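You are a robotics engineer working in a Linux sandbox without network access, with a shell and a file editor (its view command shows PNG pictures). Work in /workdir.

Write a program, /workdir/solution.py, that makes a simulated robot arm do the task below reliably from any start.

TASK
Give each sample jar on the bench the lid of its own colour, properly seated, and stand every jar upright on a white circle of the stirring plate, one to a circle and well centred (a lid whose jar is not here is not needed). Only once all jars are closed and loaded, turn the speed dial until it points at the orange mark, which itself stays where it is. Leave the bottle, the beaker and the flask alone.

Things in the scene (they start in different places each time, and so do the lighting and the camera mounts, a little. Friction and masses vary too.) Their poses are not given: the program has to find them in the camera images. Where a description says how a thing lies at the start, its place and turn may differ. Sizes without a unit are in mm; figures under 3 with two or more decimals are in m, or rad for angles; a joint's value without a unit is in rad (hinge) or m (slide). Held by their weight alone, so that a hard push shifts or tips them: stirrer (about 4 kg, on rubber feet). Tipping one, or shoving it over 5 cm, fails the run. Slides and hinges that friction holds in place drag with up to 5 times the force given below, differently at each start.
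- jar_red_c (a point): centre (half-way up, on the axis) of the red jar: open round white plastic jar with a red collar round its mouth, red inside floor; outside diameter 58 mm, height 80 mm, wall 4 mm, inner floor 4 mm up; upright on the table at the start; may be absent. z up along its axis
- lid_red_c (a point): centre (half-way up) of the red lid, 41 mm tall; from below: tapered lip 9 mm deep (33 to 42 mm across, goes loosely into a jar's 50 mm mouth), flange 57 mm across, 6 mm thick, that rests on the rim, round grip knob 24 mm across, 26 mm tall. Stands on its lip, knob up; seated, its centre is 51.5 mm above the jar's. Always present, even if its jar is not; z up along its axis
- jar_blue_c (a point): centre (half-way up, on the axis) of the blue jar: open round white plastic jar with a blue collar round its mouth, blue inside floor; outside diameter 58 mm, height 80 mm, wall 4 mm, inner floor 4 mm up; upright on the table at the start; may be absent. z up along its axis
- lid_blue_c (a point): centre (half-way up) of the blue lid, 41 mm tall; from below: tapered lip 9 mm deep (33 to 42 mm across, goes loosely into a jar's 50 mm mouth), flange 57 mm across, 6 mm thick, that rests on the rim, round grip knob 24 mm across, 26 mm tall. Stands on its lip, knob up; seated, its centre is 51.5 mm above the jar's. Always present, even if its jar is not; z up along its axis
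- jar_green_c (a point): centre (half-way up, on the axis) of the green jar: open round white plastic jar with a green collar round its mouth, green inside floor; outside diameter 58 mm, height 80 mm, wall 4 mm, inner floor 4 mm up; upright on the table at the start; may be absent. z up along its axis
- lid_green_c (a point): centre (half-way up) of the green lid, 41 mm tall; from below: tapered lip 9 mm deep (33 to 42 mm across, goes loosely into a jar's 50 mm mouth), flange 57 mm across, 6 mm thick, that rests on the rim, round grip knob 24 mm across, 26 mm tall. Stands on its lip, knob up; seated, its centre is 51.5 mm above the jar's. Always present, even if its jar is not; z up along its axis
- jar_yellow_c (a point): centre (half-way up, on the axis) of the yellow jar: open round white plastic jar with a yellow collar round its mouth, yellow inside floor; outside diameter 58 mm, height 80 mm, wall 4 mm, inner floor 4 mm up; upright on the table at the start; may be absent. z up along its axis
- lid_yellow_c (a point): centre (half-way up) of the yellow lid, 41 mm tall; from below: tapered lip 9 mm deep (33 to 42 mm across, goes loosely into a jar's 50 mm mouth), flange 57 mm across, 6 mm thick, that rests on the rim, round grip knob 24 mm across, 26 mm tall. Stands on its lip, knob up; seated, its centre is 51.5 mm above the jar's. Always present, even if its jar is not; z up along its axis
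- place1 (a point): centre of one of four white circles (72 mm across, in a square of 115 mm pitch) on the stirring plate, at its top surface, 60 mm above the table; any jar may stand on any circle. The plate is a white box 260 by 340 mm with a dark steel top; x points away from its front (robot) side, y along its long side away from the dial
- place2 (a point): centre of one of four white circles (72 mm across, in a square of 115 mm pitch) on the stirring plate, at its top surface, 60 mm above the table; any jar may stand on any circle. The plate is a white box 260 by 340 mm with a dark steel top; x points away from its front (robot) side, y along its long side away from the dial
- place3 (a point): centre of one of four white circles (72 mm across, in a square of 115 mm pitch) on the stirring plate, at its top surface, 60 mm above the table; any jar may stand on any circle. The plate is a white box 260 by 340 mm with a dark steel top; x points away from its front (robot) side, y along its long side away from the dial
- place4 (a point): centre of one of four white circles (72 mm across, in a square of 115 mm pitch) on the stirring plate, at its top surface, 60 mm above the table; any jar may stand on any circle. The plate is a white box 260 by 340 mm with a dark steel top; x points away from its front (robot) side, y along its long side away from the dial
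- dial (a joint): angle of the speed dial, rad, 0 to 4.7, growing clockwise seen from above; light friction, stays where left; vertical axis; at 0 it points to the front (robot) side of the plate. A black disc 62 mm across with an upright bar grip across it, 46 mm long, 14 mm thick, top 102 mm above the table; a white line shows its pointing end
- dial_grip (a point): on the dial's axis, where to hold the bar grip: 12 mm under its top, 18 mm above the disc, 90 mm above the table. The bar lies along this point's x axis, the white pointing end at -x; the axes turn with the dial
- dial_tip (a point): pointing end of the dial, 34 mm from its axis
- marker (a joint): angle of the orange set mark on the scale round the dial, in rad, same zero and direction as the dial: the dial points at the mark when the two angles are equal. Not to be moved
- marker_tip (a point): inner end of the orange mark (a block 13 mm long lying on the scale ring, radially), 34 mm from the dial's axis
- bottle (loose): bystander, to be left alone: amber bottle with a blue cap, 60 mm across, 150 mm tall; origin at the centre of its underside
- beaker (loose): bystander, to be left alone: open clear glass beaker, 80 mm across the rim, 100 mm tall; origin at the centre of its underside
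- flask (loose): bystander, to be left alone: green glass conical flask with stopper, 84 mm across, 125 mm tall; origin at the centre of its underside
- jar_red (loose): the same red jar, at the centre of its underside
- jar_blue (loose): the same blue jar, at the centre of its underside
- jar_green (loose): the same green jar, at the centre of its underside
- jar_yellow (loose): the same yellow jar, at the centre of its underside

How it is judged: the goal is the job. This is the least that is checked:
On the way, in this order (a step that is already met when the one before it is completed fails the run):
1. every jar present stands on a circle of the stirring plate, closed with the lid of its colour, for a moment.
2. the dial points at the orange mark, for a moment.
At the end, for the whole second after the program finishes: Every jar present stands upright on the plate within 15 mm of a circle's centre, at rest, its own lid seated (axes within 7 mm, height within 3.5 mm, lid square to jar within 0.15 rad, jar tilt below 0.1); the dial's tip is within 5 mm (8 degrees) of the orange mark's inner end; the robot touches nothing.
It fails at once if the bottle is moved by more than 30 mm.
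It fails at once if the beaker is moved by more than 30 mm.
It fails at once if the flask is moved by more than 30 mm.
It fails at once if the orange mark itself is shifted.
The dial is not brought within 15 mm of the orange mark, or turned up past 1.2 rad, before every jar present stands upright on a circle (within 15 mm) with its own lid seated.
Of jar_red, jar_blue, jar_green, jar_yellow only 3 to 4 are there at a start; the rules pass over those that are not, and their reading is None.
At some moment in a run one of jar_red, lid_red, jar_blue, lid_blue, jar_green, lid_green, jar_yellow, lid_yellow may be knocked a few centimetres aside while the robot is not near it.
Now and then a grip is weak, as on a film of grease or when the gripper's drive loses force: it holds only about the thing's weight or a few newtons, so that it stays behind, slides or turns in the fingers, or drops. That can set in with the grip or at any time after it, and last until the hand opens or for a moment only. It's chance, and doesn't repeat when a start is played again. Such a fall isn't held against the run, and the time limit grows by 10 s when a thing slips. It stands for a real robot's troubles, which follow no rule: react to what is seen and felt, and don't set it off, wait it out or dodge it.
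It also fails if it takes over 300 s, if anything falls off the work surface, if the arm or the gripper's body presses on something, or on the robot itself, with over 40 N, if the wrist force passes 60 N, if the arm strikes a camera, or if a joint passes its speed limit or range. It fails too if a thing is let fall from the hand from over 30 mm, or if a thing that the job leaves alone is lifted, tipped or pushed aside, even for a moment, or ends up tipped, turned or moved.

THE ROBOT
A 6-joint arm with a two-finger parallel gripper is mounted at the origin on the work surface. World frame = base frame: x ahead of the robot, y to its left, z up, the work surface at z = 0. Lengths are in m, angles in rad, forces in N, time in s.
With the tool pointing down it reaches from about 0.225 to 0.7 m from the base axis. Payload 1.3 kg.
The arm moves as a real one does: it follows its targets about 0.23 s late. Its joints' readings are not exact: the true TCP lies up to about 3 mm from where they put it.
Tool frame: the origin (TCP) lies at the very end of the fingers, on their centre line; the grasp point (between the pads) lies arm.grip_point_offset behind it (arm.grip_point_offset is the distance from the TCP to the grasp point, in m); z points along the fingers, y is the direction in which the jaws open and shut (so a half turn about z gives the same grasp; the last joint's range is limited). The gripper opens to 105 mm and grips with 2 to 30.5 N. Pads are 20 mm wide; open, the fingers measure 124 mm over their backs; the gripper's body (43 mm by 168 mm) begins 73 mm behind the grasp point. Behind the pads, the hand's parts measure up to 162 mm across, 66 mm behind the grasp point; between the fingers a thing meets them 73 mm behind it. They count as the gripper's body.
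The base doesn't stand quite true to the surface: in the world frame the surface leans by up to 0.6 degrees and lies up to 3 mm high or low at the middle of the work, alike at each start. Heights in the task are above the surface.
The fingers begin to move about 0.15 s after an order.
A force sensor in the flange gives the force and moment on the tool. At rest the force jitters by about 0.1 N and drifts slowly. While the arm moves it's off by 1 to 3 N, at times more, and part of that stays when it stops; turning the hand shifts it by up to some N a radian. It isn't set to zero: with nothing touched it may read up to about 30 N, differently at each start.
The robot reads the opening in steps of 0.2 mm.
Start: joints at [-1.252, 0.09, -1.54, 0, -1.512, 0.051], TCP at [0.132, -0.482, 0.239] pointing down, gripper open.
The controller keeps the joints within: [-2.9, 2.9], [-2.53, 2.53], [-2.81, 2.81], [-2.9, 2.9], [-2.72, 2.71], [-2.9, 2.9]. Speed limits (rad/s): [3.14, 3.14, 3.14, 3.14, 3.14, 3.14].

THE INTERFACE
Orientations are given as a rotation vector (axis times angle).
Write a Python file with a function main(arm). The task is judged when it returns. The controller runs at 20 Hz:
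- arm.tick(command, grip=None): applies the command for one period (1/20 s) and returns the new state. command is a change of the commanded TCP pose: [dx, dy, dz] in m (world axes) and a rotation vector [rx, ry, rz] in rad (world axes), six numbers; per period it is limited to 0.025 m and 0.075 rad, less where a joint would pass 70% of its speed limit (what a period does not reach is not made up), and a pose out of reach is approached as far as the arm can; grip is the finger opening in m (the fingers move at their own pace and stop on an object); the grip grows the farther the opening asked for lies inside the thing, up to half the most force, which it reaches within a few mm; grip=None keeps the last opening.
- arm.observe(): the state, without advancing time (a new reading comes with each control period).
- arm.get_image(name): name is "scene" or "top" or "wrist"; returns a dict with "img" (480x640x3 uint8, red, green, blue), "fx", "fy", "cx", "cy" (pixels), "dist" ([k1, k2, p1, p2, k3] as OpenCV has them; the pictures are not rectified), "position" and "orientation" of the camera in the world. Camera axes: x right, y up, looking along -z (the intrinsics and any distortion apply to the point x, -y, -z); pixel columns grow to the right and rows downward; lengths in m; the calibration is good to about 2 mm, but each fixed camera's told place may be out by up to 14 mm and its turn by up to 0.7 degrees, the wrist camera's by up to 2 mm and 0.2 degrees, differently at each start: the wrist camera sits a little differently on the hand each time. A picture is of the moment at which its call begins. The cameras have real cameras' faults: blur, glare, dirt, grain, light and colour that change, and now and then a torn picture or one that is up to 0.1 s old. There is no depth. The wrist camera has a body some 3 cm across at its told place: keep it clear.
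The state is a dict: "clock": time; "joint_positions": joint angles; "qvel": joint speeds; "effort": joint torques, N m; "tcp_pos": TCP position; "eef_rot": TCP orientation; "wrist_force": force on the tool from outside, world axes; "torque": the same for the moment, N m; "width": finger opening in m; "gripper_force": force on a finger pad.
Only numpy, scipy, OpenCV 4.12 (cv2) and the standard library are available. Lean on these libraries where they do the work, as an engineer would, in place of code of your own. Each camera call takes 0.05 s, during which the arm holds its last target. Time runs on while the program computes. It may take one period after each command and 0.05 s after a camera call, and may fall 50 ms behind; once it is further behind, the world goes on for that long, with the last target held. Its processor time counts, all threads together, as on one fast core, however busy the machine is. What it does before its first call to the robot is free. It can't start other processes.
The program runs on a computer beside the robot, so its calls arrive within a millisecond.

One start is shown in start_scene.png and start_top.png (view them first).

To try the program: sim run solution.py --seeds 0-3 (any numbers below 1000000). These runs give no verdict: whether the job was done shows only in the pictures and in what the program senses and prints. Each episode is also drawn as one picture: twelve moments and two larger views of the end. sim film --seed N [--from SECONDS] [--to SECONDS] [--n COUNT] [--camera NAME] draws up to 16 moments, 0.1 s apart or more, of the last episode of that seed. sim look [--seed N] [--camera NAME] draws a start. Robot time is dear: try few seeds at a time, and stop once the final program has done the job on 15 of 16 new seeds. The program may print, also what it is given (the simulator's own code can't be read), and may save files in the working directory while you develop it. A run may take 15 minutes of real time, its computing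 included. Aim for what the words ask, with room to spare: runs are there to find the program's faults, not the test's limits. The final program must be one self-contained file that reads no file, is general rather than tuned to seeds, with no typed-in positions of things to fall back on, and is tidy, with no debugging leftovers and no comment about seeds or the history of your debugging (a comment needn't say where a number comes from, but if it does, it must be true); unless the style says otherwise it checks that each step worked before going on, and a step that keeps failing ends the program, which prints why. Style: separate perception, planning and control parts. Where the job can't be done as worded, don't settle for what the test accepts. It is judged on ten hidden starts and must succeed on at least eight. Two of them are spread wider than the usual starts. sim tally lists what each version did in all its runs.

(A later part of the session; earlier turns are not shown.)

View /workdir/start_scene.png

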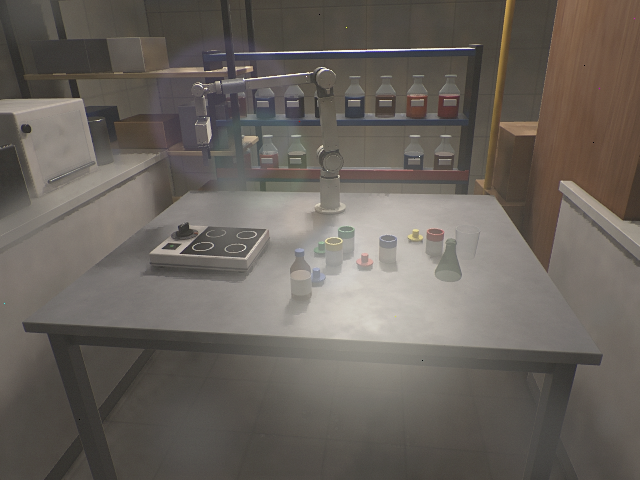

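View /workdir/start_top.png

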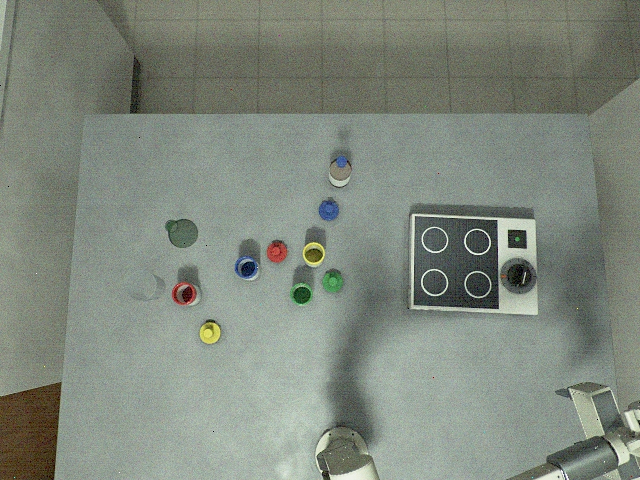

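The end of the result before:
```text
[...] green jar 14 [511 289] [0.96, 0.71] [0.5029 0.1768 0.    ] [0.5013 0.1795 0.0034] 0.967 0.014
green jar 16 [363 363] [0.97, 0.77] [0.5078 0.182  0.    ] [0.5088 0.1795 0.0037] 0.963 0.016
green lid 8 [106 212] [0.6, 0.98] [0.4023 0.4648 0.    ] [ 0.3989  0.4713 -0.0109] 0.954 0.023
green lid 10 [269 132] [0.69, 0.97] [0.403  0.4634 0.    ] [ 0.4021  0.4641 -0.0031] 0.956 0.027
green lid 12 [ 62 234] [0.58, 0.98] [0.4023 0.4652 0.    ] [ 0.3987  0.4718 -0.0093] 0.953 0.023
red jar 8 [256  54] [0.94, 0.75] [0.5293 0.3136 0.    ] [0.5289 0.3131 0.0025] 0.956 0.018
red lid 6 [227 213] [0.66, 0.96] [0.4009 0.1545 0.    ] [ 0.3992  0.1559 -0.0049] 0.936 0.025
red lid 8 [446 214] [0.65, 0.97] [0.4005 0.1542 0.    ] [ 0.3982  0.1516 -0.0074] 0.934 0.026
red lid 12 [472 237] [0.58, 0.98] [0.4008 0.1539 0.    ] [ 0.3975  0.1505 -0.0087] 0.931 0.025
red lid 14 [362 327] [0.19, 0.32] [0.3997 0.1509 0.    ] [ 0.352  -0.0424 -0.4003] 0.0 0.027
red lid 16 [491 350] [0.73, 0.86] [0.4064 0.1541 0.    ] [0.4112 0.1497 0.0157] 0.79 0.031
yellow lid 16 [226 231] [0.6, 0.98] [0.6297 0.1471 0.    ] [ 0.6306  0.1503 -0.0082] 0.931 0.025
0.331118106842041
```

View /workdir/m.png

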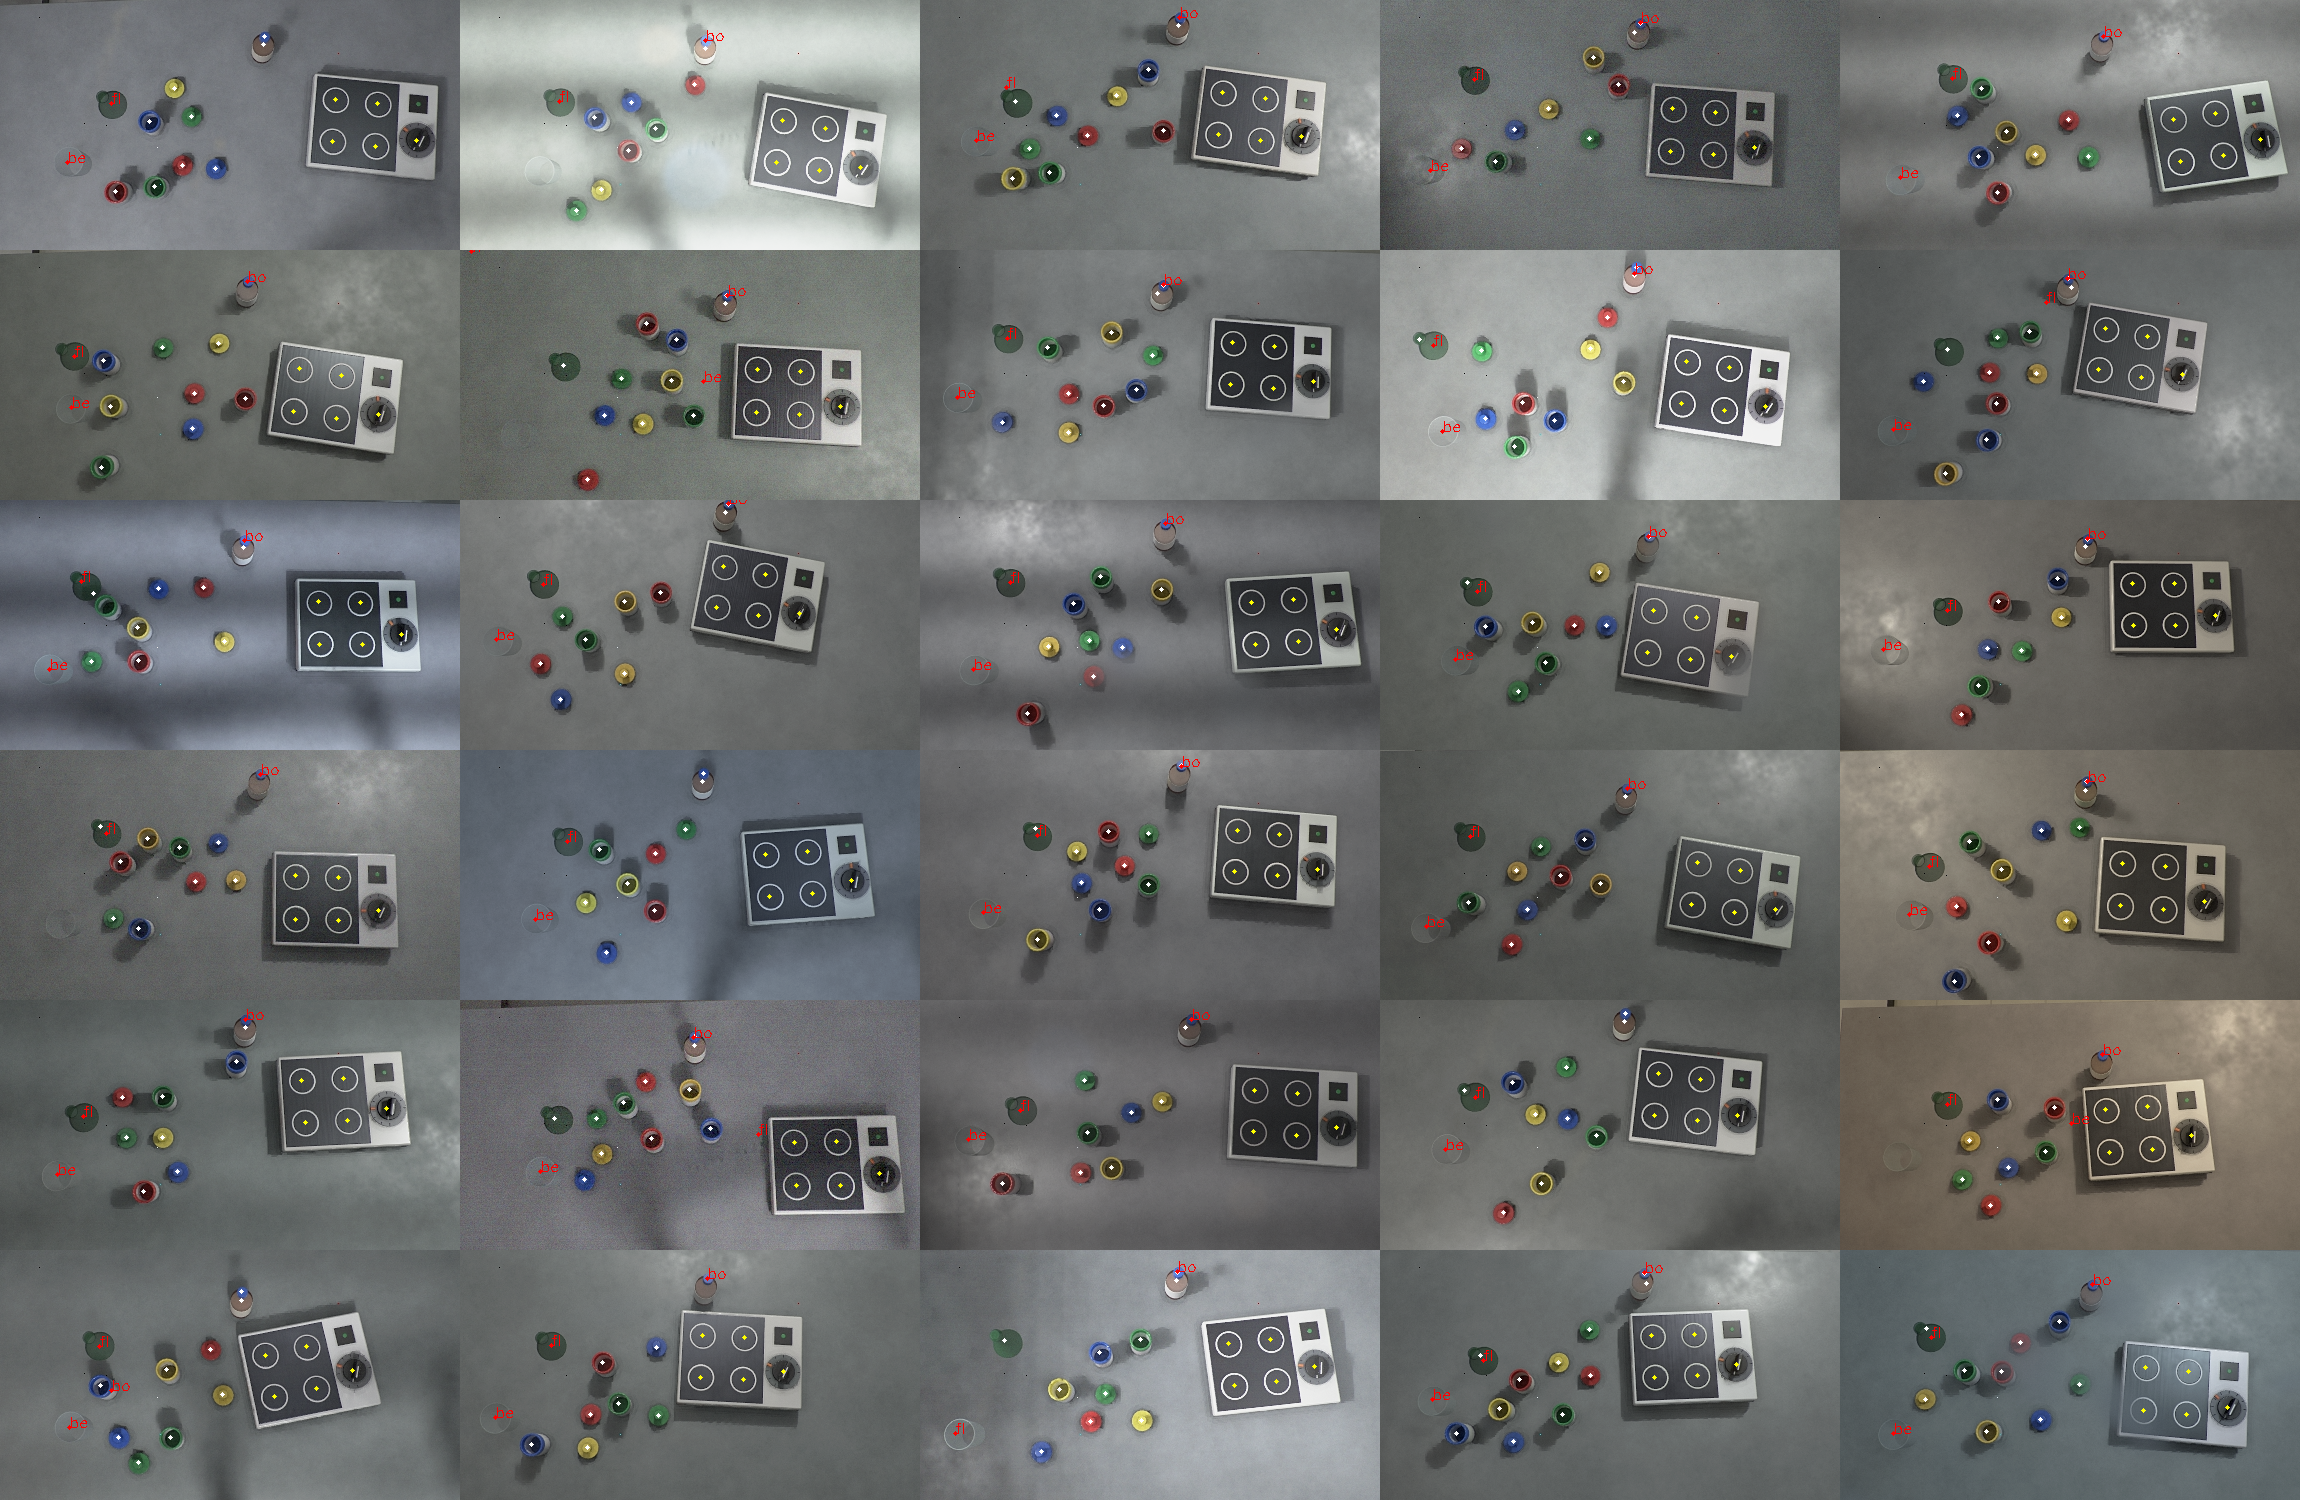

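```bash
cd /workdir; python3 - <<'E'
s=open('p2.py').read()
s=s.replace("""            fill(1, (JAR_RADIUS, COLLAR_BOTTOM), (JAR_RADIUS, JAR_HEIGHT))""","""            fill(1, (COLLAR_RADIUS, COLLAR_BOTTOM), (COLLAR_RADIUS, JAR_HEIGHT))""")
a=s.index("    def draw(self, item):"); b=s.index("        if item.kind != \"lid\":")
s=s[:a]+'''    def shape(self, item, *circles):
        """Mask of the hull of circles (radius, height) about the item's axis."""
        # The fill includes its border, so the circles are drawn half a pixel smaller.
        points = np.vstack([item.circle(radius - 0.5 / self.scale, height) for radius, height in circles])
        pixels = np.clip(self.view.project(points) - self.corner, -2000, 2000)
        return cv2.fillConvexPoly(np.zeros(self.mask.shape, np.uint8),
                                  cv2.convexHull((16 * pixels).astype(np.int32)), 1, shift=4)

    def draw(self, item):
        drawn = np.zeros(self.mask.shape, np.uint8)
        if item.kind != "lid":
            drawn |= self.shape(item, (COLLAR_RADIUS, COLLAR_BOTTOM), (COLLAR_RADIUS, JAR_HEIGHT))
            if (self.view.origin - item.pos) @ item.axis < COLLAR_BOTTOM:
                drawn &= ~self.shape(item, (JAR_RADIUS, 0), (JAR_RADIUS, COLLAR_BOTTOM))
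        if item.kind != "jar":
            base = LID_SEAT if item.kind == "closed" else 0.0
            for (low_radius, low), (high_radius, high) in LID_SECTIONS:
                drawn |= self.shape(item, (low_radius, base + low), (high_radius, base + high))
        return drawn.astype(np.float32)

    def openness(self, jar):
        """Near 1 where the white inner wall shows in the jar's mouth, near 0 where a lid covers it."""
        mouth = self.shape(jar, (MOUTH_RADIUS, JAR_HEIGHT))
        rim = self.shape(jar, (JAR_RADIUS - 0.001, JAR_HEIGHT)) & ~mouth
        wall = mouth & self.shape(jar, (MOUTH_RADIUS, COLLAR_BOTTOM)) & ~self.shape(jar, (MOUTH_RADIUS, JAR_FLOOR))
        rim, wall = (self.chroma[part * self.valid > 0] for part in (rim, wall))
        return 1 - np.median(wall) / (np.median(rim) + 1) if len(rim) and len(wall) else 1.0

'''+s[s.index("    def overlap"):]
s=s.replace("""        chroma = view.chroma(HUES[item.colour])[window]
        chroma = cv2.GaussianBlur(chroma *""","""        self.chroma = view.chroma(HUES[item.colour], window)
        chroma = cv2.GaussianBlur(self.chroma *""")
s=s.replace("def chroma(self, hue):","def chroma(self, hue, window=np.s_[:]):").replace("cv2.transform(self.image, np.cos","cv2.transform(self.image[window], np.cos")
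s=s.replace('''ROUND = np.array([heading(a) for a in np.linspace(0, 2 * np.pi, 40, endpoint=False)])


''','')
a=s.index("def ring_contrast")
s=s[:a]+'''def measure_held(view, guess, jaw_axis):
    """Fit an item between the fingers, where it can slide and turn about the jaws' axis."""
    middle = guess.at(guess.colour_height)
    ray = (middle - view.origin) / np.linalg.norm(middle - view.origin)
    moves = np.array([jaw_axis, np.cross(jaw_axis, ray), ray])

    def vary(p):
        axis = Rotation.from_rotvec(p[3] * jaw_axis).apply(guess.axis) if len(p) > 3 else guess.axis
        return replace(guess, pos=middle + p[:3] @ moves - guess.colour_height * axis, axis=axis)

    silhouette = Silhouette(view, guess)
    straight = silhouette.fit(vary, [0.002, 0.003, 0.005])
    turned = silhouette.fit(vary, [0.002, 0.003, 0.005, 0.2])
    return turned if turned.score > straight.score + 0.02 else straight


def recognise(view, plate, jars):
    """The upright jars and lids that show whole in a wrist picture, the best one of each sort."""
    found = {}
    for colour in HUES:
        for outline in view.blobs(colour, threshold=0.2, min_area=1000):
            pixel = cv2.minEnclosingCircle(outline)[0]
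            guesses = []
            for kind in ("jar", "lid"):
                height = Item(kind, colour, UP).colour_height
                on_plate = view.on_plane(pixel, plate.centre[2] + height)
                levels = [plate.centre[2] if plate.gap(on_plate[:2]) < 0 else 0.0]
                if kind == "lid":
                    levels += [jar.pos[2] + LID_SEAT for jar in jars if jar.colour != colour
                               and apart(jar.pos, view.on_plane(pixel, jar.pos[2] + JAR_HEIGHT)) < 0.025]
                guesses += [Item(kind, colour, view.on_plane(pixel, z + height) - height * UP) for z in levels]
            item = max((measure(view, guess, False) for guess in guesses), key=lambda i: i.score)
            if item.kind == "jar" and Silhouette(view, item).openness(item) < 0.4:
                item = measure(view, replace(item, kind="closed"), False)
            whole = view.sample(view.valid, item.circle(JAR_RADIUS, item.colour_height)[None], 0).mean() > 0.85
            if whole and item.score > max(0.8, found[item.key].score if item.key in found else 0):
                found[item.key] = item
    return list(found.values())


'''+s[a:]
a=s.index("class BenchMap")
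s=s[:a]+'''def read_dial(view, plate):
    """The dial's centre, and the compass directions of its pointer and of the orange mark."""
    grey = cv2.GaussianBlur(np.log(view.grey + 10), (0, 0), 1.0)

    def edge(shift):
        inner, _, outer = ring_contrast(view, grey, plate.dial + [*shift, SCALE_TOP], SCALE_RADIUS, 0.001)
        return -np.clip(outer - inner, 0, 0.4).mean()

    centre = plate.dial + [*descend(edge, [0.002, 0.002]), 0]

    def white_line(angle, offset=0.0, near=0.0):
        along = np.linspace(near, 0.021, 20)[None, :, None] * heading(angle)
        across = (offset + np.array([-0.004, 0, 0.004]))[:, None, None] * heading(angle + np.pi / 2)
        left, line, right = view.sample(grey, centre + BAR_TOP * UP + along + across)
        return np.mean(line - (left + right) / 2)

    rough = max(np.linspace(-np.pi, np.pi, 120), key=white_line)
    change, offset = descend(lambda p: -white_line(rough + p[0], p[1], -0.006), [0.05, 0.001])
    if white_line(rough + change, offset) < 0.2:
        raise StepFailed("the dial's white line was not found")

    angles = np.radians(np.arange(360.0))
    band = np.linspace(0.036, 0.045, 8)[:, None, None] * np.array([heading(a) for a in angles])
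    orange = view.sample(view.chroma(MARK_HUE) * (view.saturation(MARK_HUE, 16) > 0.15),
                         centre + MARK_TOP * UP + band).mean(0)
    if orange.max() < 10:
        raise StepFailed("the orange mark was not found")
    peak = angles[gaussian_filter1d(orange, 4, mode="wrap").argmax()]
    weights = np.maximum(orange - 0.3 * orange.max(), 0) * (np.abs(wrap(angles - peak)) < 0.3)
    return centre, rough + change, np.angle(weights @ np.exp(1j * angles))


'''+s[a:]
a=s.index("    def level(self")
s=s[:a]+'''    def level(self, view, image, z):
        return view.sample(image, np.dstack([self.GRID, np.full(self.GRID.shape[:2], z)]), 0)

    def correlate(self, level, plus, minus, sector=(0.0, np.pi)):
        """Mean over the annulus `plus` less the mean over the annulus `minus`, everywhere."""
        cells = np.arange(-28, 29) * self.CELL
        offsets = cells[:, None] + 1j * cells
        within = np.abs(wrap(np.angle(offsets) - sector[0])) <= sector[1]
        plus, minus = ((abs(offsets) >= low) & (abs(offsets) <= high) & within for low, high in (plus, minus))
        minus &= ~plus
        return cv2.filter2D(level, -1, (plus / plus.sum() - minus / minus.sum()).astype(np.float32))

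'''+s[s.index("    def peak"):]
s=s.replace("rings = self.correlate(np.log(self.view.grey + 10), PLATE_HEIGHT, (0.032, 0.036), (0.026, 0.042))",
"""level = self.level(self.view, np.log(self.view.grey + 10), PLATE_HEIGHT)
        rings = self.correlate(level, (0.032, 0.036), (0.026, 0.042))""")
s=s[:s.index("    def bystanders")]+'''    def beaker_rims(self, close_views):
        """How well a faint bright rim shows all the way round, over all pictures."""
        total, weights = 0.0, 1e-6
        for view, weight in [(self.view, 1.0)] + [(view, 2.0) for view in close_views]:
            level = self.level(view, np.log(view.grey + 10), 0.1)
            seen = weight * cv2.erode(self.level(view, view.valid, 0.1), np.ones((11, 11)))
            ridge = cv2.GaussianBlur(level, (0, 0), 0.8) - cv2.GaussianBlur(level, (0, 0), 2.5)
            total, weights = total + seen * np.clip(ridge, -0.02, 0.02), weights + seen
        ridges = (total / weights).astype(np.float32)
        sectors = [self.correlate(ridges, (0.037, 0.041), (0.031, 0.047), (k * np.pi / 4, np.pi / 8))
                   for k in range(8)]
        return np.sort(sectors, axis=0)[:5].mean(0)

    def bystanders(self, plate, items, close_views):
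        """Where the bottle, the flask and the beaker stand, given where everything else is."""
        blue = self.level(self.view, self.view.saturation(HUES["blue"]), 0.145)
        green = self.level(self.view, np.minimum(self.view.saturation(HUES["green"], 40), 0.12), 0.005)
        on_plate = plate.gap(self.GRID) < 0.02
        taken, places = [item.pos for item in items], {}
        for name, response in (("bottle", self.correlate(blue, (0, 0.013), (0.019, 0.026))),
                               ("flask", self.correlate(green, (0, 0.040), (0.045, 0.055))),
                               ("beaker", self.beaker_rims(close_views))):
            response[on_plate] = -np.inf
            places[name] = self.peak(response, taken, 0.055)
            taken.append(places[name])
        return places
'''
open('p2.py','w').write(s)
s=open('p1.py').read()
s=s.replace('''FLANGE_RADIUS, FLANGE_BOTTOM, FLANGE_TOP = 0.0285, 0.009, 0.015
LIP_RADIUS, KNOB_RADIUS, LID_HEIGHT = 0.0165, 0.012, 0.041
''','''FLANGE_BOTTOM, FLANGE_TOP, KNOB_RADIUS, LID_HEIGHT = 0.009, 0.015, 0.012, 0.041
COLLAR_RADIUS, FLANGE_RADIUS = 0.0292, 0.0282  # as their facetted outlines appear in pictures
LID_SECTIONS = (((0.0165, 0.0), (0.021, FLANGE_BOTTOM)),
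                ((FLANGE_RADIUS, FLANGE_BOTTOM), (FLANGE_RADIUS, FLANGE_TOP)),
                ((KNOB_RADIUS, FLANGE_TOP), (KNOB_RADIUS, LID_HEIGHT)))
''')
s=s.replace("DISC_RADIUS, DISC_TOP, BAR_TOP, MARK_TOP = 0.031, 0.012, 0.042, 0.008  # heights above the plate","SCALE_RADIUS = 0.048\nSCALE_TOP, MARK_TOP, BAR_TOP = 0.002, 0.006, 0.042  # above the plate")
s=s.replace('''    return np.hypot(a[0] - b[0], a[1] - b[1])
''','''    return np.hypot(a[0] - b[0], a[1] - b[1])


ROUND = np.array([heading(a) for a in np.linspace(0, 2 * np.pi, 40, endpoint=False)])
''')
s=s.replace('''    @property
    def tilt(self):''','''    @property
    def key(self):
        return "lid" if self.kind == "lid" else "jar", self.colour

    @property
    def tilt(self):''')
s=s.replace('''        return self.pos + height * self.axis
''','''        return self.pos + height * self.axis

    @cached_property
    def _round(self):
        across = np.linalg.svd(self.axis[None])[2][1:]
        return ROUND[:, :2] @ across

    def circle(self, radius, height):
        return self.at(height) + radius * self._round
''')
s=s.replace('''    def sample(self, image, points):
        pixels = self.project(points).astype(np.float32)
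        return cv2.remap(image, pixels, None, cv2.INTER_LINEAR, borderMode=cv2.BORDER_REPLICATE)''','''    def sample(self, image, points, outside=None):
        """Values of an image where a 2-D array of points appears."""
        border = cv2.BORDER_REPLICATE if outside is None else cv2.BORDER_CONSTANT
        return cv2.remap(image, self.project(points).astype(np.float32), None, cv2.INTER_LINEAR,
                         borderMode=border, borderValue=outside or 0)''')
open('p1.py','w').write(s)
E
cat > p3.py <<'E'


# =============================================================================
# Planning
# =============================================================================

GRIP_HEIGHT = {"jar": 0.040, "closed": 0.042, "lid": 0.023}  # of the fingertips above the underside
GRIP_WIDTH = {"jar": 2 * JAR_RADIUS, "closed": 2 * JAR_RADIUS, "lid": 2 * KNOB_RADIUS}
OPEN_MARGIN = 0.018
BYSTANDER_SHAPES = {"bottle": ((0.034, 0.155),),  # stacked cylinders (radius, top), with room for error
                    "flask": ((0.046, 0.040), (0.036, 0.070), (0.025, 0.130)),
                    "beaker": ((0.044, 0.104),)}

# The arm: shoulder height, upper arm, forearm, its sideways offset, and wrist to fingertips.
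SHOULDER, UPPER_ARM, FOREARM, SIDE_OFFSET, HAND_LENGTH = 0.2222, 0.3287, 0.4707, 0.0252, 0.2832
ROLL_LIMIT = 2.7  # of the last joint


@dataclass(frozen=True)
class Pose:
    """A pose of the fingertips. At zero pitch they point down; yaw runs on without wrapping."""
    pos: np.ndarray
    yaw: float
    pitch: float = 0.0

    @cached_property
    def rotation(self):
        return Rotation.from_euler("ZYX", [self.yaw, self.pitch, np.pi])

    @property
    def vector(self):
        return np.array([*self.pos, self.yaw, self.pitch])

    @staticmethod
    def of(vector):
        return Pose(np.array(vector[:3]), vector[3], vector[4])

    def at_height(self, z):
        return replace(self, pos=np.append(self.pos[:2], z))

    def to_world(self, points):
        return self.pos + points @ self.rotation.as_matrix().T

    def carry(self, item):
        """An item given in the hand's frame, in the world's."""
        return replace(item, pos=self.to_world(item.pos), axis=self.rotation.apply(item.axis))

    def hold(self, item):
        """An item given in the world's frame, in the hand's."""
        back = self.rotation.inv()
        return replace(item, pos=back.apply(item.pos - self.pos), axis=back.apply(item.axis))

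    @property
    def reachable(self):
        wrist = self.to_world(-HAND_LENGTH * UP)
        radius = np.hypot(*wrist[:2])
        return (radius > 0.22 and np.hypot(*self.pos[:2]) > 0.22
                and np.hypot(radius, wrist[2] - SHOULDER) < UPPER_ARM + FOREARM - 0.02
                and abs(bearing(wrist) + SIDE_OFFSET / radius - self.yaw) < ROLL_LIMIT)


def lattice(xs, ys, zs):
    return np.stack(np.meshgrid(xs, ys, zs), axis=-1).reshape(-1, 3)


def finger_points(width, side):
    return lattice([-0.011, 0.011], side * (width / 2 + np.array([0.0, 0.011])), np.linspace(0, -0.075, 5))


def hand_points(width, camera, held=None):
    """Points outlining the hand, its camera and what it holds, in the hand's frame."""
    parts = [finger_points(width, -1), finger_points(width, 1),
             lattice([-0.023, 0, 0.023], np.linspace(-0.085, 0.085, 11), [-0.077, -0.13]),
             camera + lattice([-0.04, -0.02, 0, 0.02], [-0.02, 0, 0.02], [0.02])]
    if held:
        parts += [held.circle(JAR_RADIUS, 0)[::3], held.pos[None]]
    return np.vstack(parts)


class Obstacles:
    """Everything on the bench as upright cylinders, and the stirrer as a box."""

    def __init__(self, plate, bystanders, items):
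        self.plate = plate
        cylinders = [(*plate.dial[:2], SCALE_RADIUS, plate.centre[2] + 0.012),
                     (*plate.dial[:2], 0.025, plate.centre[2] + BAR_TOP)]
        for name, place in bystanders.items():
            cylinders += [(*place, radius, top) for radius, top in BYSTANDER_SHAPES[name]]
        for item in items:
            if item.tilt > 0.3:
                cylinders += [(*item.at(h)[:2], JAR_RADIUS + 0.005, item.at(h)[2] + JAR_RADIUS)
                              for h in (0.2 * item.height, 0.8 * item.height)]
            else:
                shoulder = item.height - (0 if item.kind == "jar" else LID_HEIGHT - FLANGE_TOP)
                cylinders += [(*item.pos[:2], JAR_RADIUS, item.pos[2] + shoulder),
                              (*item.pos[:2], KNOB_RADIUS + 0.004, item.pos[2] + item.height)]
        self.cylinders = np.array(cylinders)
        self.tops = np.append(self.cylinders[:, 3], plate.centre[2])

    def gaps(self, points):
        """Horizontal distance from each point to each obstacle."""
        x, y, radius, _ = self.cylinders.T
        round_gaps = np.hypot(points[:, :1] - x, points[:, 1:2] - y) - radius
        return np.column_stack([round_gaps, self.plate.gap(points[:, :2])])

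    def clearance(self, points):
        return np.maximum(self.gaps(points), points[:, 2:] - self.tops).min()

    def rise_needed(self, points, beside=0.018, above=0.016):
        """How far the points must go up to pass over whatever is beneath or close beside them."""
        ground = np.where(self.gaps(points) < beside, self.tops, 0.0).max(axis=1)
        return (ground + above - points[:, 2]).max()


def viewing_pose(point, yaw, height, camera, slant=0.09):
    """The pose from which the wrist camera sees a point nearly straight below, clear of the fingers."""
    depth = height - camera[2] - point[2]
    offset = turn([camera[0] - slant * depth, -camera[1]], yaw)
    return Pose(np.append(point[:2] - offset, height), yaw)


def yaws_near(yaw):
    """Candidate yaws, the nearest first."""
    return yaw + np.array(sorted(np.radians(np.arange(-300, 301, 10)), key=abs))


def choose_yaw(point, shape, obstacles, preferred, also_reachable=lambda yaw: True):
    """The yaw that leaves the hand the most room at a point, for the least turning."""
    options = []
    for yaw in yaws_near(preferred):
        pose = Pose(point, yaw)
        if pose.reachable and also_reachable(yaw):
            room = obstacles.clearance(pose.to_world(shape))
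            options.append((min(room, 0.016) - 0.002 * abs(yaw - preferred), room, yaw))
    if not options or max(options)[1] < 0.0:
        raise StepFailed(f"no room for the hand at {np.round(point, 3)}")
    return max(options)[2]


def plan_route(start, goal, shape, obstacles, keep_low):
    """Waypoints over the obstacles from above start to above goal.

    With keep_low the route follows the ground, so that a slipping load has little way to fall.
    """
    chord = goal.vector - start.vector
    sideways = np.append(heading(bearing(chord) + np.pi / 2), [0, 0])
    length = max(np.hypot(*chord[:2]), 0.08 * np.abs(chord[3:]).max(), 0.01)
    share = np.linspace(0, 1, int(length / 0.012) + 2)
    best = None
    for bulge in (0.0, 0.06, -0.06, 0.12, -0.12) if keep_low and length > 0.15 else (0.0,):
        path = start.vector + np.outer(share, chord) + np.outer(4 * bulge * share * (1 - share), sideways)
        poses = [Pose.of(row) for row in path]
        if bulge and not all(pose.reachable for pose in poses):
            continue
        need = path[:, 2] + [obstacles.rise_needed(pose.to_world(shape)) for pose in poses]
        need = maximum_filter1d(need, 5)
        floor = np.where((share == 0) | (share == 1), path[:, 2], 0) if keep_low else path[:, 2]
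        ramps = np.maximum(need, floor) - length * np.abs(share - share[:, None])
        path[:, 2] = ramps.max(axis=1)
        cost = path[:, 2].mean() + 0.15 * abs(bulge)
        if best is None or cost < best[0]:
            best = cost, path
    return best[1]


def time_path(path, speed, turn_speed=1.0, period=0.05):
    """One waypoint per control period, starting and stopping smoothly."""
    steps = np.diff(path, axis=0)
    durations = np.maximum(np.linalg.norm(steps[:, :3], axis=1) / speed,
                           np.linalg.norm(steps[:, 3:], axis=1) / turn_speed)
    times = np.append(0, np.cumsum(durations + 1e-6))
    ticks = np.arange(-4, np.ceil(times[-1] / period) + 5) * period
    samples = np.column_stack([np.interp(ticks, times, column) for column in path.T])
    return gaussian_filter1d(samples, 2.0, axis=0, mode="nearest", radius=4)


def plan_dial_stroke(point, pointer, rotation, preferred):
    """Yaw for gripping the dial's bar, and how much of the rotation the wrist allows from there."""
    middle = bearing(point) + SIDE_OFFSET / np.hypot(*point[:2])
    options = []
    for half_turns in range(-3, 4):
        yaw = pointer + half_turns * np.pi
        if abs(yaw - middle) < ROLL_LIMIT:
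            stroke = np.clip(yaw + rotation, middle - ROLL_LIMIT, middle + ROLL_LIMIT) - yaw
            options.append((abs(stroke) - 0.01 * abs(yaw - preferred), yaw, stroke))
    return max(options)[1:]


# =============================================================================
# Control
# =============================================================================

class Robot:
    """Streams poses to the arm while watching the grip and the wrist force."""

    def __init__(self, arm):
        self.arm = arm
        self.state = arm.observe()
        self.forces = deque([self.state["wrist_force"]], maxlen=12)
        self.opening = self.state["width"]
        self.gripped_width = None
        self.target = Pose(np.zeros(3), bearing(self.state["tcp_pos"]))
        self.target = self.pose
        self.camera_error = np.zeros(3)
        self.camera = self.target.rotation.inv().apply(arm.get_image("wrist")["position"] - self.target.pos)

    @property
    def pose(self):
        yaw, pitch, _ = Rotation.from_rotvec(self.state["eef_rot"]).as_euler("ZYX")
        return Pose(np.array(self.state["tcp_pos"]), self.target.yaw + wrap(yaw - self.target.yaw), pitch)

    @property
    def force(self):
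        return np.mean(list(self.forces)[-2:], axis=0)

    def step(self, pose=None):
        pose = pose or self.target
        command = np.append(pose.pos - self.target.pos, (pose.rotation * self.target.rotation.inv()).as_rotvec())
        self.state = self.arm.tick(command, self.opening)
        self.target = pose
        self.forces.append(self.state["wrist_force"])
        if self.gripped_width and self.state["width"] < self.gripped_width - 0.008:
            self.gripped_width = None
            raise StepFailed("it slipped out of the fingers")

    def follow(self, path, speed=0.3):
        for row in time_path(np.vstack([self.target.vector, path]), speed):
            self.step(Pose.of(row))
            if np.linalg.norm(self.force - self.forces[0]) > 14:
                self.halt()
                raise StepFailed("the hand ran into something")

    def move(self, pose, speed=0.3, within=0.004):
        """Go straight to a pose and wait until the arm is that close to it."""
        if np.abs(pose.vector - self.target.vector).max() > 1e-4:
            self.follow(pose.vector, speed)
        self.arrive(within)

    def arrive(self, within):
        for _ in range(16):
            if np.abs((self.pose.vector - self.target.vector) * [1, 1, 1, 0.1, 0.1]).max() < within:
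                return
            self.step()
        goal, self.target = self.target, self.pose  # the controller has dropped part of a command
        self.follow(goal.vector, 0.1)
        self.wait(6)

    def halt(self):
        """Take back the lead that the target has over the arm."""
        here = self.pose
        for share in (0.25, 1 / 3, 0.5, 1.0):
            self.step(Pose.of(self.target.vector + share * (here.vector - self.target.vector)))
        self.wait(8)

    def wait(self, periods):
        for _ in range(periods):
            self.step()

    def wait_for_fingers(self):
        widths = []
        while len(widths) < 7 or (np.ptp(widths[-3:]) > 0.0005 and len(widths) < 40):
            self.step()
            widths.append(self.state["width"])
        return widths[-1]

    def grip(self, expected):
        self.opening = max(expected - 0.02, 0.0)
        width = self.wait_for_fingers()
        if abs(width - expected) > 0.006:
            raise StepFailed(f"the fingers closed to {1000 * width:.0f} mm, not {1000 * expected:.0f} mm")
        self.gripped_width = width

    def release(self, opening):
        self.gripped_width, self.opening = None, opening
        self.wait_for_fingers()

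    def lower_to_contact(self, lowest, speed=0.012, threshold=3.0):
        """Go down until something pushes back, or to `lowest`. Tells whether it touched."""
        self.wait(3)
        rest = self.force[2]
        for _ in range(int((self.target.pos[2] - lowest) / (speed * 0.05)) + 6):
            self.step(self.target.at_height(max(self.target.pos[2] - speed * 0.05, lowest)))
            if self.forces[-1][2] - rest > threshold and self.force[2] - rest > 0.6 * threshold:
                self.step(self.target.at_height(self.pose.pos[2] + 0.0003))
                self.wait(2)
                return True
        return False

    def twist(self, angle):
        """Turn about the vertical, giving way to the sideways force between the jaws."""
        for yaw in time_path(np.array([self.target.vector, self.target.vector + [0, 0, 0, angle, 0]]), 1, 0.8)[:, 3]:
            self.step(replace(self.target, yaw=yaw))
            if np.linalg.norm(self.force - self.forces[0]) > 25:
                self.halt()
                raise StepFailed("the dial is jammed")
        self.arrive(0.001)

    def picture(self, name, frames=3):
        return View([self.arm.get_image(name) for _ in range(frames)])

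    def wrist_picture(self):
        self.arrive(0.0006)
        view, pose = self.picture("wrist"), self.pose
        view.origin -= pose.rotation.apply(self.camera_error)
        view.valid[440:] = 0
        for side in (-1, 1):
            view.hide(pose.to_world(finger_points(self.state["width"] - 0.003, side) * [1.15, 1.04, 1] + 0.002 * UP))
        return view
E
cat > p4.py <<'E'


# =============================================================================
# The job
# =============================================================================

SURVEY_HEIGHT = 0.29
CENTRED = 0.008  # how far a loaded jar may be from the centre of its circle
MAX_TRIES = 5


class Job:
    def __init__(self, arm):
        self.robot = Robot(arm)
        self.park = self.robot.target
        self.plate = None
        self.items = {}  # by key; a seated lid is part of its closed jar
        self.colours = []  # of the jars that are here
        self.bystanders = {}
        self.held = None  # in the hand's frame
        self.overhead_fix = np.eye(2, 3)
        self.failures = Counter()

    def say(self, text):
        print(f"{self.robot.state['clock']:6.1f} s  {text}")

    # --- getting about ---

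    def obstacles(self, without=None):
        return Obstacles(self.plate, self.bystanders, [i for i in self.items.values() if i.key != without])

    def shape(self, width=None):
        return hand_points(width or max(self.robot.opening, self.robot.state["width"]), self.robot.camera, self.held)

    def travel(self, goal):
        robot = self.robot
        path = plan_route(robot.target, goal, self.shape(), self.obstacles(), keep_low=bool(self.held))
        robot.move(Pose.of(path[0]), 0.2, within=0.008)
        robot.follow(path, 0.25 if self.held else 0.35)
        robot.arrive(0.003)
        robot.move(goal, 0.15)

    def view_from_above(self, point, height, yaw=None, slant=0.09):
        poses = (viewing_pose(point, y, height, self.robot.camera, slant)
                 for y in yaws_near(self.robot.target.yaw if yaw is None else yaw))
        pose = next((pose for pose in poses if pose.reachable), None)
        if pose is None:
            raise StepFailed(f"cannot look at {np.round(point, 2)}")
        self.travel(pose)
        return self.robot.wrist_picture()

    # --- keeping track of things ---

    @property
    def jars(self):
        return [item for item in self.items.values() if item.kind != "lid"]

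    def note(self, item):
        self.items[item.key] = item
        if item.kind == "closed":
            self.items.pop(("lid", item.colour), None)

    def take_in(self, view):
        seen = {item.key: item for item in recognise(view, self.plate, self.jars)}
        for item in seen.values():
            self.note(item)
        return seen

    def circle_of(self, jar, tolerance=CENTRED):
        """Index of the circle the jar stands on, or None."""
        distances = [apart(jar.pos, circle) for circle in self.plate.circles]
        return int(np.argmin(distances)) if min(distances) < tolerance and jar.tilt < 0.1 else None

    def overhead(self, frames):
        view = self.robot.picture("top", frames)
        self.align(view)
        return view

    def align(self, view):
        """Correct the overhead camera's pose by what the wrist camera has shown."""
        angle, scale = bearing(self.overhead_fix[:, 0]), np.linalg.norm(self.overhead_fix[:, 0])
        view.origin = np.append(self.overhead_fix @ [*view.origin[:2], 1], scale * view.origin[2])
        view.axes = Rotation.from_euler("z", angle).as_matrix() @ view.axes

    def survey_plate(self):
        """Measure the plate from two opposite yaws; the difference is the wrist camera's mounting error."""
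        fits = []
        for side in (-1, 1):
            view = self.view_from_above(self.plate.centre, SURVEY_HEIGHT, self.plate.yaw + side * np.pi / 2, 0.14)
            plate, white = refine_plate(view, self.plate)
            if white < 0.7:
                raise StepFailed("the circles do not show in the wrist camera")
            self.plate = plate
            fits.append((plate, self.robot.pose.rotation.as_matrix()))
        (first, first_axes), (second, second_axes) = fits
        error = np.linalg.solve((first_axes - second_axes)[:2, :2], (first.centre - second.centre)[:2])
        self.robot.camera_error += np.append(error, 0)
        centre = (first.centre + second.centre - (first_axes + second_axes)[:, :2] @ error) / 2
        self.plate = Plate(centre, (first.yaw + second.yaw) / 2)

    def explains(self, top, colour, pixel):
        """The known item that accounts for a patch in the overhead picture, if any."""
        for item in self.items.values():
            if item.colour == colour and np.linalg.norm(top.project(item.at(item.colour_height)) - pixel) < 13:
                return item
        return None

    def survey(self):
        top = self.robot.picture("top", 8)
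        bench = BenchMap(top)
        self.plate = rough_plate = bench.plate()
        patches = bench.patches()
        self.robot.move(self.park.at_height(SURVEY_HEIGHT))
        self.survey_plate()
        views = []
        for colour, pixel in sorted(patches, key=lambda patch: bearing(top.on_plane(patch[1], 0.04))):
            place = top.on_plane(pixel, 0.04) + self.plate.centre - rough_plate.centre
            place[:2] *= min(1, 0.72 / np.hypot(*place[:2]))
            if not self.explains(top, colour, pixel) and self.plate.gap(place[:2]) > 0:
                views.append(self.view_from_above(place, SURVEY_HEIGHT - 0.02, bearing(place), 0.15))
                self.take_in(views[-1])
        pairs = list(zip(rough_plate.circles, self.plate.circles))
        for colour, pixel in patches:
            if item := self.explains(top, colour, pixel):
                pairs.append((top.on_plane(pixel, item.colour_height), item.pos))
        told, true = np.float32(pairs).transpose(1, 0, 2)[..., :2].copy()
        self.overhead_fix = cv2.estimateAffinePartial2D(told, true, ransacReprojThreshold=0.008)[0]
        self.align(top)
        self.bystanders = bench.bystanders(self.plate, self.items.values(), views)
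        self.colours = [jar.colour for jar in self.jars]
        self.say("found jars: " + ", ".join(self.colours))

    def search(self, colour):
        """Find a colour's jar and lid again, after one of them has gone astray."""
        self.travel(self.park)
        top = self.overhead(4)
        for key in (("jar", colour), ("lid", colour)):
            self.items.pop(key, None)
        for patch_colour, pixel in BenchMap(top).patches():
            if patch_colour == colour and not self.explains(top, colour, pixel):
                place = top.on_plane(pixel, 0.06)
                self.take_in(self.view_from_above(place, 0.25, bearing(place)))

    # --- handling ---

    def viewing_height(self, item):
        return max(item.pos[2] + item.height + 0.06, 0.14)

    def approach(self, key):
        """Look closely at an item; returns it and the pose for gripping it."""
        for _ in range(3):
            item = self.items[key]
            self.robot.opening = GRIP_WIDTH[item.kind] + OPEN_MARGIN
            height = self.viewing_height(item)

            def grip_yaw(item, preferred):
                return choose_yaw(item.at(GRIP_HEIGHT[item.kind]), self.shape(self.robot.opening),
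                                  self.obstacles(without=key), preferred,
                                  lambda yaw: viewing_pose(item.pos, yaw, height, self.robot.camera).reachable)

            view = self.view_from_above(item.at(item.colour_height), height, grip_yaw(item, bearing(item.pos) - 0.5))
            seen = self.take_in(view).get(key)
            if seen is None:
                break
            if apart(seen.pos, item.pos) < 0.015 and seen.kind == item.kind:
                fine = measure(view, seen)
                if fine.score > 0.8 and abs(fine.pos[2] - seen.pos[2]) < 0.012:
                    seen = fine
                return seen, Pose(seen.at(GRIP_HEIGHT[seen.kind]), grip_yaw(seen, self.robot.target.yaw))
        raise StepFailed(f"the {key[1]} {key[0]} is not where it was")

    def check_held(self):
        """Measure how the item sits in the hand; returns the picture."""
        view, pose = self.robot.wrist_picture(), self.robot.pose
        item = measure_held(view, pose.carry(self.held), pose.rotation.apply([0.0, 1.0, 0.0]))
        if item.score < 0.75:
            raise StepFailed(f"the {item.colour} {item.kind} is not in the hand as it should be")
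        self.held = pose.hold(item)
        return view

    def pick(self, key):
        robot = self.robot
        item, grip = self.approach(key)
        self.travel(grip.at_height(item.pos[2] + item.height + 0.018))
        robot.move(grip, 0.08, within=0.001)
        robot.grip(GRIP_WIDTH[item.kind])
        self.held = robot.pose.hold(self.items.pop(key) and item)
        robot.move(grip.at_height(grip.pos[2] + 0.02), 0.1)
        self.check_held()
        if robot.pose.carry(self.held).pos[2] < item.pos[2] + 0.014:
            raise StepFailed(f"the {item.colour} {item.kind} stayed behind")

    def holding_pose(self, place, yaw):
        """The pose that brings the underside of the held item to a place."""
        return Pose(place - Pose(np.zeros(3), yaw).to_world(self.held.pos), yaw)

    def put_down(self, place, yaw):
        """Set the held item on a place; returns how much higher than expected it came to rest."""
        robot = self.robot
        self.travel(self.holding_pose(place + 0.02 * UP, yaw))
        self.check_held()
        robot.move(self.holding_pose(place + (0.012 if self.held.kind == "lid" else 0.006) * UP, yaw), 0.06, 0.001)
        robot.lower_to_contact(self.holding_pose(place, yaw).pos[2] - 0.007)
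        item = robot.pose.carry(self.held)
        self.let_go()
        return item

    def let_go(self):
        robot = self.robot
        item = robot.pose.carry(self.held)
        robot.release(GRIP_WIDTH[item.kind] + OPEN_MARGIN)
        self.held = None
        self.note(item)
        robot.move(robot.target.at_height(item.pos[2] + item.height + 0.02), 0.15, within=0.008)

    def free_circle(self, jar):
        """The jar's own circle if it is near one, else the farthest free one; that by the dial comes last."""
        others = [item for item in self.items.values() if item.key != jar.key]
        free = [c for c in self.plate.circles if all(apart(c, item.pos) > 0.068 for item in others)]
        if not free:
            raise StepFailed("no circle is free")
        by_dial = min(self.plate.circles, key=lambda c: apart(c, self.plate.dial))
        return min(free, key=lambda c: (apart(c, jar.pos) > 0.06,
                                        len(self.colours) < 4 and apart(c, by_dial) < 0.01, -apart(c, jar.pos)))

    def load(self, colour):
        key = ("jar", colour)
        jar = self.items[key]
        circle = self.free_circle(jar)
        self.pick(key)
        shape = hand_points(GRIP_WIDTH["jar"] + OPEN_MARGIN, self.robot.camera)
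        yaw = choose_yaw(circle + GRIP_HEIGHT["jar"] * UP, shape, self.obstacles(), self.robot.target.yaw)
        placed = self.put_down(circle, yaw)
        seen = self.take_in(self.view_from_above(placed.at(JAR_HEIGHT), self.viewing_height(placed))).get(key)
        if seen is None or self.circle_of(seen) is None:
            raise StepFailed(f"the {colour} jar is not on its circle")
        self.say(f"{colour} jar loaded, {1000 * apart(seen.pos, circle):.1f} mm off centre")

    def cap(self, colour):
        robot, key = self.robot, ("jar", colour)
        self.pick(("lid", colour))
        jar = self.items[key]
        height = jar.pos[2] + JAR_HEIGHT + 0.06
        shape = hand_points(GRIP_WIDTH["lid"] + OPEN_MARGIN, robot.camera)
        yaw = choose_yaw(jar.at(LID_SEAT + GRIP_HEIGHT["lid"]), shape, self.obstacles(without=key), robot.target.yaw,
                         lambda yaw: viewing_pose(jar.at(JAR_HEIGHT), yaw, height, robot.camera, 0.0).reachable)
        pose = viewing_pose(jar.at(JAR_HEIGHT), yaw, height, robot.camera, 0.0)
        self.travel(pose.at_height(height + max(0, self.obstacles().rise_needed(pose.to_world(self.shape())))))
        view = robot.wrist_picture()
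        view.hide(robot.pose.carry(self.held).circle(JAR_RADIUS + 0.003, FLANGE_TOP))
        jar = measure(view, jar, free_height=False)
        if jar.score < 0.8:
            raise StepFailed(f"the {colour} jar is not where it was")
        del self.items[key]
        lid = self.put_down(jar.at(LID_SEAT), yaw)
        self.items[key] = jar
        seen = self.take_in(self.view_from_above(jar.at(JAR_HEIGHT), self.viewing_height(lid))).get(key)
        if seen is None or seen.kind != "closed":
            raise StepFailed(f"the {colour} lid is not on its jar")
        self.say(f"{colour} jar closed; lid {1000 * apart(seen.pos, jar.pos):.1f} mm off its axis, "
                 f"{1000 * (lid.pos[2] - jar.pos[2] - LID_SEAT):.1f} mm high")

    def inspect(self):
        """Look at the whole plate; tells whether every jar is closed and centred."""
        yaw = self.plate.yaw + np.pi / 2 * np.clip(np.round((self.robot.target.yaw - self.plate.yaw) / (np.pi / 2)), -1, 1)
        view = self.view_from_above(self.plate.centre + JAR_HEIGHT * UP, 0.32, yaw, 0.14)
        seen = self.take_in(view)
        for colour in self.colours:
            if ("jar", colour) not in seen:
                self.items.pop(("jar", colour), None)
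        return self.next_step() is None

    def set_dial(self):
        robot = self.robot
        for _ in range(MAX_TRIES + 2):
            robot.opening = 0.036
            view = self.view_from_above(self.plate.dial, 0.2, slant=0.03)
            centre, pointer, mark = read_dial(view, self.plate)
            # Dial angles run clockwise from the plate's front, with the end stops' gap behind them.
            now, wanted = ((self.plate.yaw + np.pi - a + 0.8) % (2 * np.pi) - 0.8 for a in (pointer, mark))
            self.say(f"dial at {now:.3f} rad, mark at {wanted:.3f} rad")
            if abs(wanted - now) < 0.04:
                return
            point = centre + (BAR_TOP - 0.015) * UP
            yaw, stroke = plan_dial_stroke(point, pointer, now - wanted, robot.target.yaw)
            self.travel(Pose(point + 0.04 * UP, yaw))
            robot.move(Pose(point, yaw), 0.08, within=0.001)
            robot.grip(0.014)
            robot.twist(stroke)
            robot.release(0.036)
            robot.move(robot.target.at_height(point[2] + 0.05), 0.15)
        raise StepFailed("the dial does not stay at the mark")

    # --- the order of work ---

    def next_step(self):
        """The next (action, colour), or None once all jars are closed and loaded."""
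        for colour in self.colours:
            jar = self.items.get(("jar", colour))
            if jar is None or (jar.kind == "jar" and ("lid", colour) not in self.items):
                return self.search, colour
        jars = sorted((self.items["jar", colour] for colour in self.colours),
                      key=lambda jar: apart(jar.pos, self.plate.centre))
        for jar in jars:
            if self.circle_of(jar) is None:
                return self.load, jar.colour
        for jar in sorted(jars, key=lambda jar: jar.pos[1]):
            if jar.kind == "jar":
                return self.cap, jar.colour
        return None

    def recover(self):
        """Get the hand empty and clear after a failed step."""
        robot = self.robot
        robot.halt()
        if self.held and robot.gripped_width:
            robot.lower_to_contact(0.02, 0.03)
            self.let_go()
        self.held = None
        robot.release(min(robot.state["width"] + OPEN_MARGIN, 0.1))
        robot.move(robot.target.at_height(max(robot.target.pos[2], 0.2)), 0.15)

    def run(self):
        self.survey()
        while True:
            while step := self.next_step():
                action, colour = step
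                self.failures[step] += 1
                if self.failures[step] > MAX_TRIES:
                    raise StepFailed("too many")
                try:
                    action(colour)
                except StepFailed as error:
                    self.say(f"{action.__name__} {colour}: {error}")
                    self.recover()
                    self.search(colour)
            if self.inspect():
                break
        self.set_dial()
        self.inspect()


def main(arm):
    job = Job(arm)
    try:
        job.run()
        job.say("done")
    except StepFailed as error:
        job.say(f"giving up: {error}")
E
sed -i 's/^from dataclasses/from collections import Counter, deque\nfrom dataclasses/; s/import least_squares, minimize/import minimize/' p1.py
cat p1.py p2.py p3.py p4.py > solution.py
cat > dbg.py <<'E'

# ---- development wrapper ----
import pickle, os, time, traceback
_main=main
class _Arm:
    def __init__(s,a): s.a=a; s.log=[]; s.ims=[]; s.n=0
    def observe(s): return s.a.observe()
    def tick(s,c,g=None):
        st=s.a.tick(c,g); s.log.append(dict(st,grip=g)); return st
    def get_image(s,n): return s.a.get_image(n)
_views=[];_J=[]
_pic=Robot.picture
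def _picture(self,name,frames=3):
    fr=[self.arm.get_image(name) for _ in range(frames)]
    _views.append(dict(name=name,t=self.state['clock'],frames=fr,state=self.state,err=self.camera_error.copy()))
    v=View(fr); _views[-1]['valid']=v.valid
    return v
Robot.picture=_picture
_V=[]
def _fmt(i): return f"{i.colour[0]}-{i.kind} {np.round(i.pos*1000,1)} tilt{i.tilt:.2f} s{i.score:.2f}"
def _spy(name,f):
    g=globals()[name]
    def w(*a,**k):
        r=g(*a,**k); _V.append(f"{_J[0].robot.state['clock']:.1f} {name} {f(r,a)}"); return r
    globals()[name]=w
_spy('recognise',lambda r,a:' | '.join(_fmt(i) for i in r))
_spy('measure_held',lambda r,a:_fmt(_J[0].robot.pose.hold(r))+f" worldtilt {r.tilt:.2f} z {r.pos[2]*1000:.1f}")
_spy('refine_plate',lambda r,a:str(r))
_spy('read_dial',lambda r,a:f"{np.round((r[0]-a[1].dial)*1000,1)} {r[1]:.3f} {r[2]:.3f}")
_init=Job.__init__
def _i(self,arm): _J.append(self); _init(self,arm)
Job.__init__=_i
_say=Job.say
def _s(self,t): _V.append(f"{self.robot.state['clock']:.1f} SAY {t}"); _say(self,t)
Job.say=_s
def main(arm):
    a=_Arm(arm); np.set_printoptions(suppress=True,precision=4)
    try: _main(a)
    except BaseException: traceback.print_exc(); print(traceback.format_exc())
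    j=_J[0]
    k=0
    while True:
        try: os.mkdir(f'/workdir/d/r{k}'); break
        except FileExistsError: k+=1
    print('run',k,'cam',j.robot.camera_error*1000,'by',j.bystanders)
    open(f'/workdir/d/r{k}/v.txt','w').write('\n'.join(_V)+'\n')
    pickle.dump(dict(log=a.log,views=_views,by=j.bystanders,plate=(j.plate.centre,j.plate.yaw),fix=j.overhead_fix),open(f'/workdir/d/r{k}/a.pkl','wb'))
E
cat solution.py dbg.py > dev.py; sim run dev.py --seeds 1; cat d/r0/v.txt
```

```text
seed 1: ran (6.5 s, 0.05 s of it while the program computed)
  peaks (forces smoothed over 0.04 s; joint_speed as a share of its limit): {'wrist_N': 0.73, 'joint_speed': 0.27}
  printed:
       5.0 s  giving up: the circles do not show in the wrist camera
    run 0 cam [0. 0. 0.] by {}
seed 1 drawn, picture: /workdir/pics/film_2_1.png
1 run
0.0 refine_plate (Plate(centre=array([ 0.5212, -0.1802,  0.06  ]), yaw=np.float64(0.17906471939824053)), 1.0)
5.0 refine_plate (Plate(centre=array([ 0.5159, -0.1727,  0.0558]), yaw=np.float64(0.17080573589284737)), 0.1625)
5.0 SAY giving up: the circles do not show in the wrist camera
```

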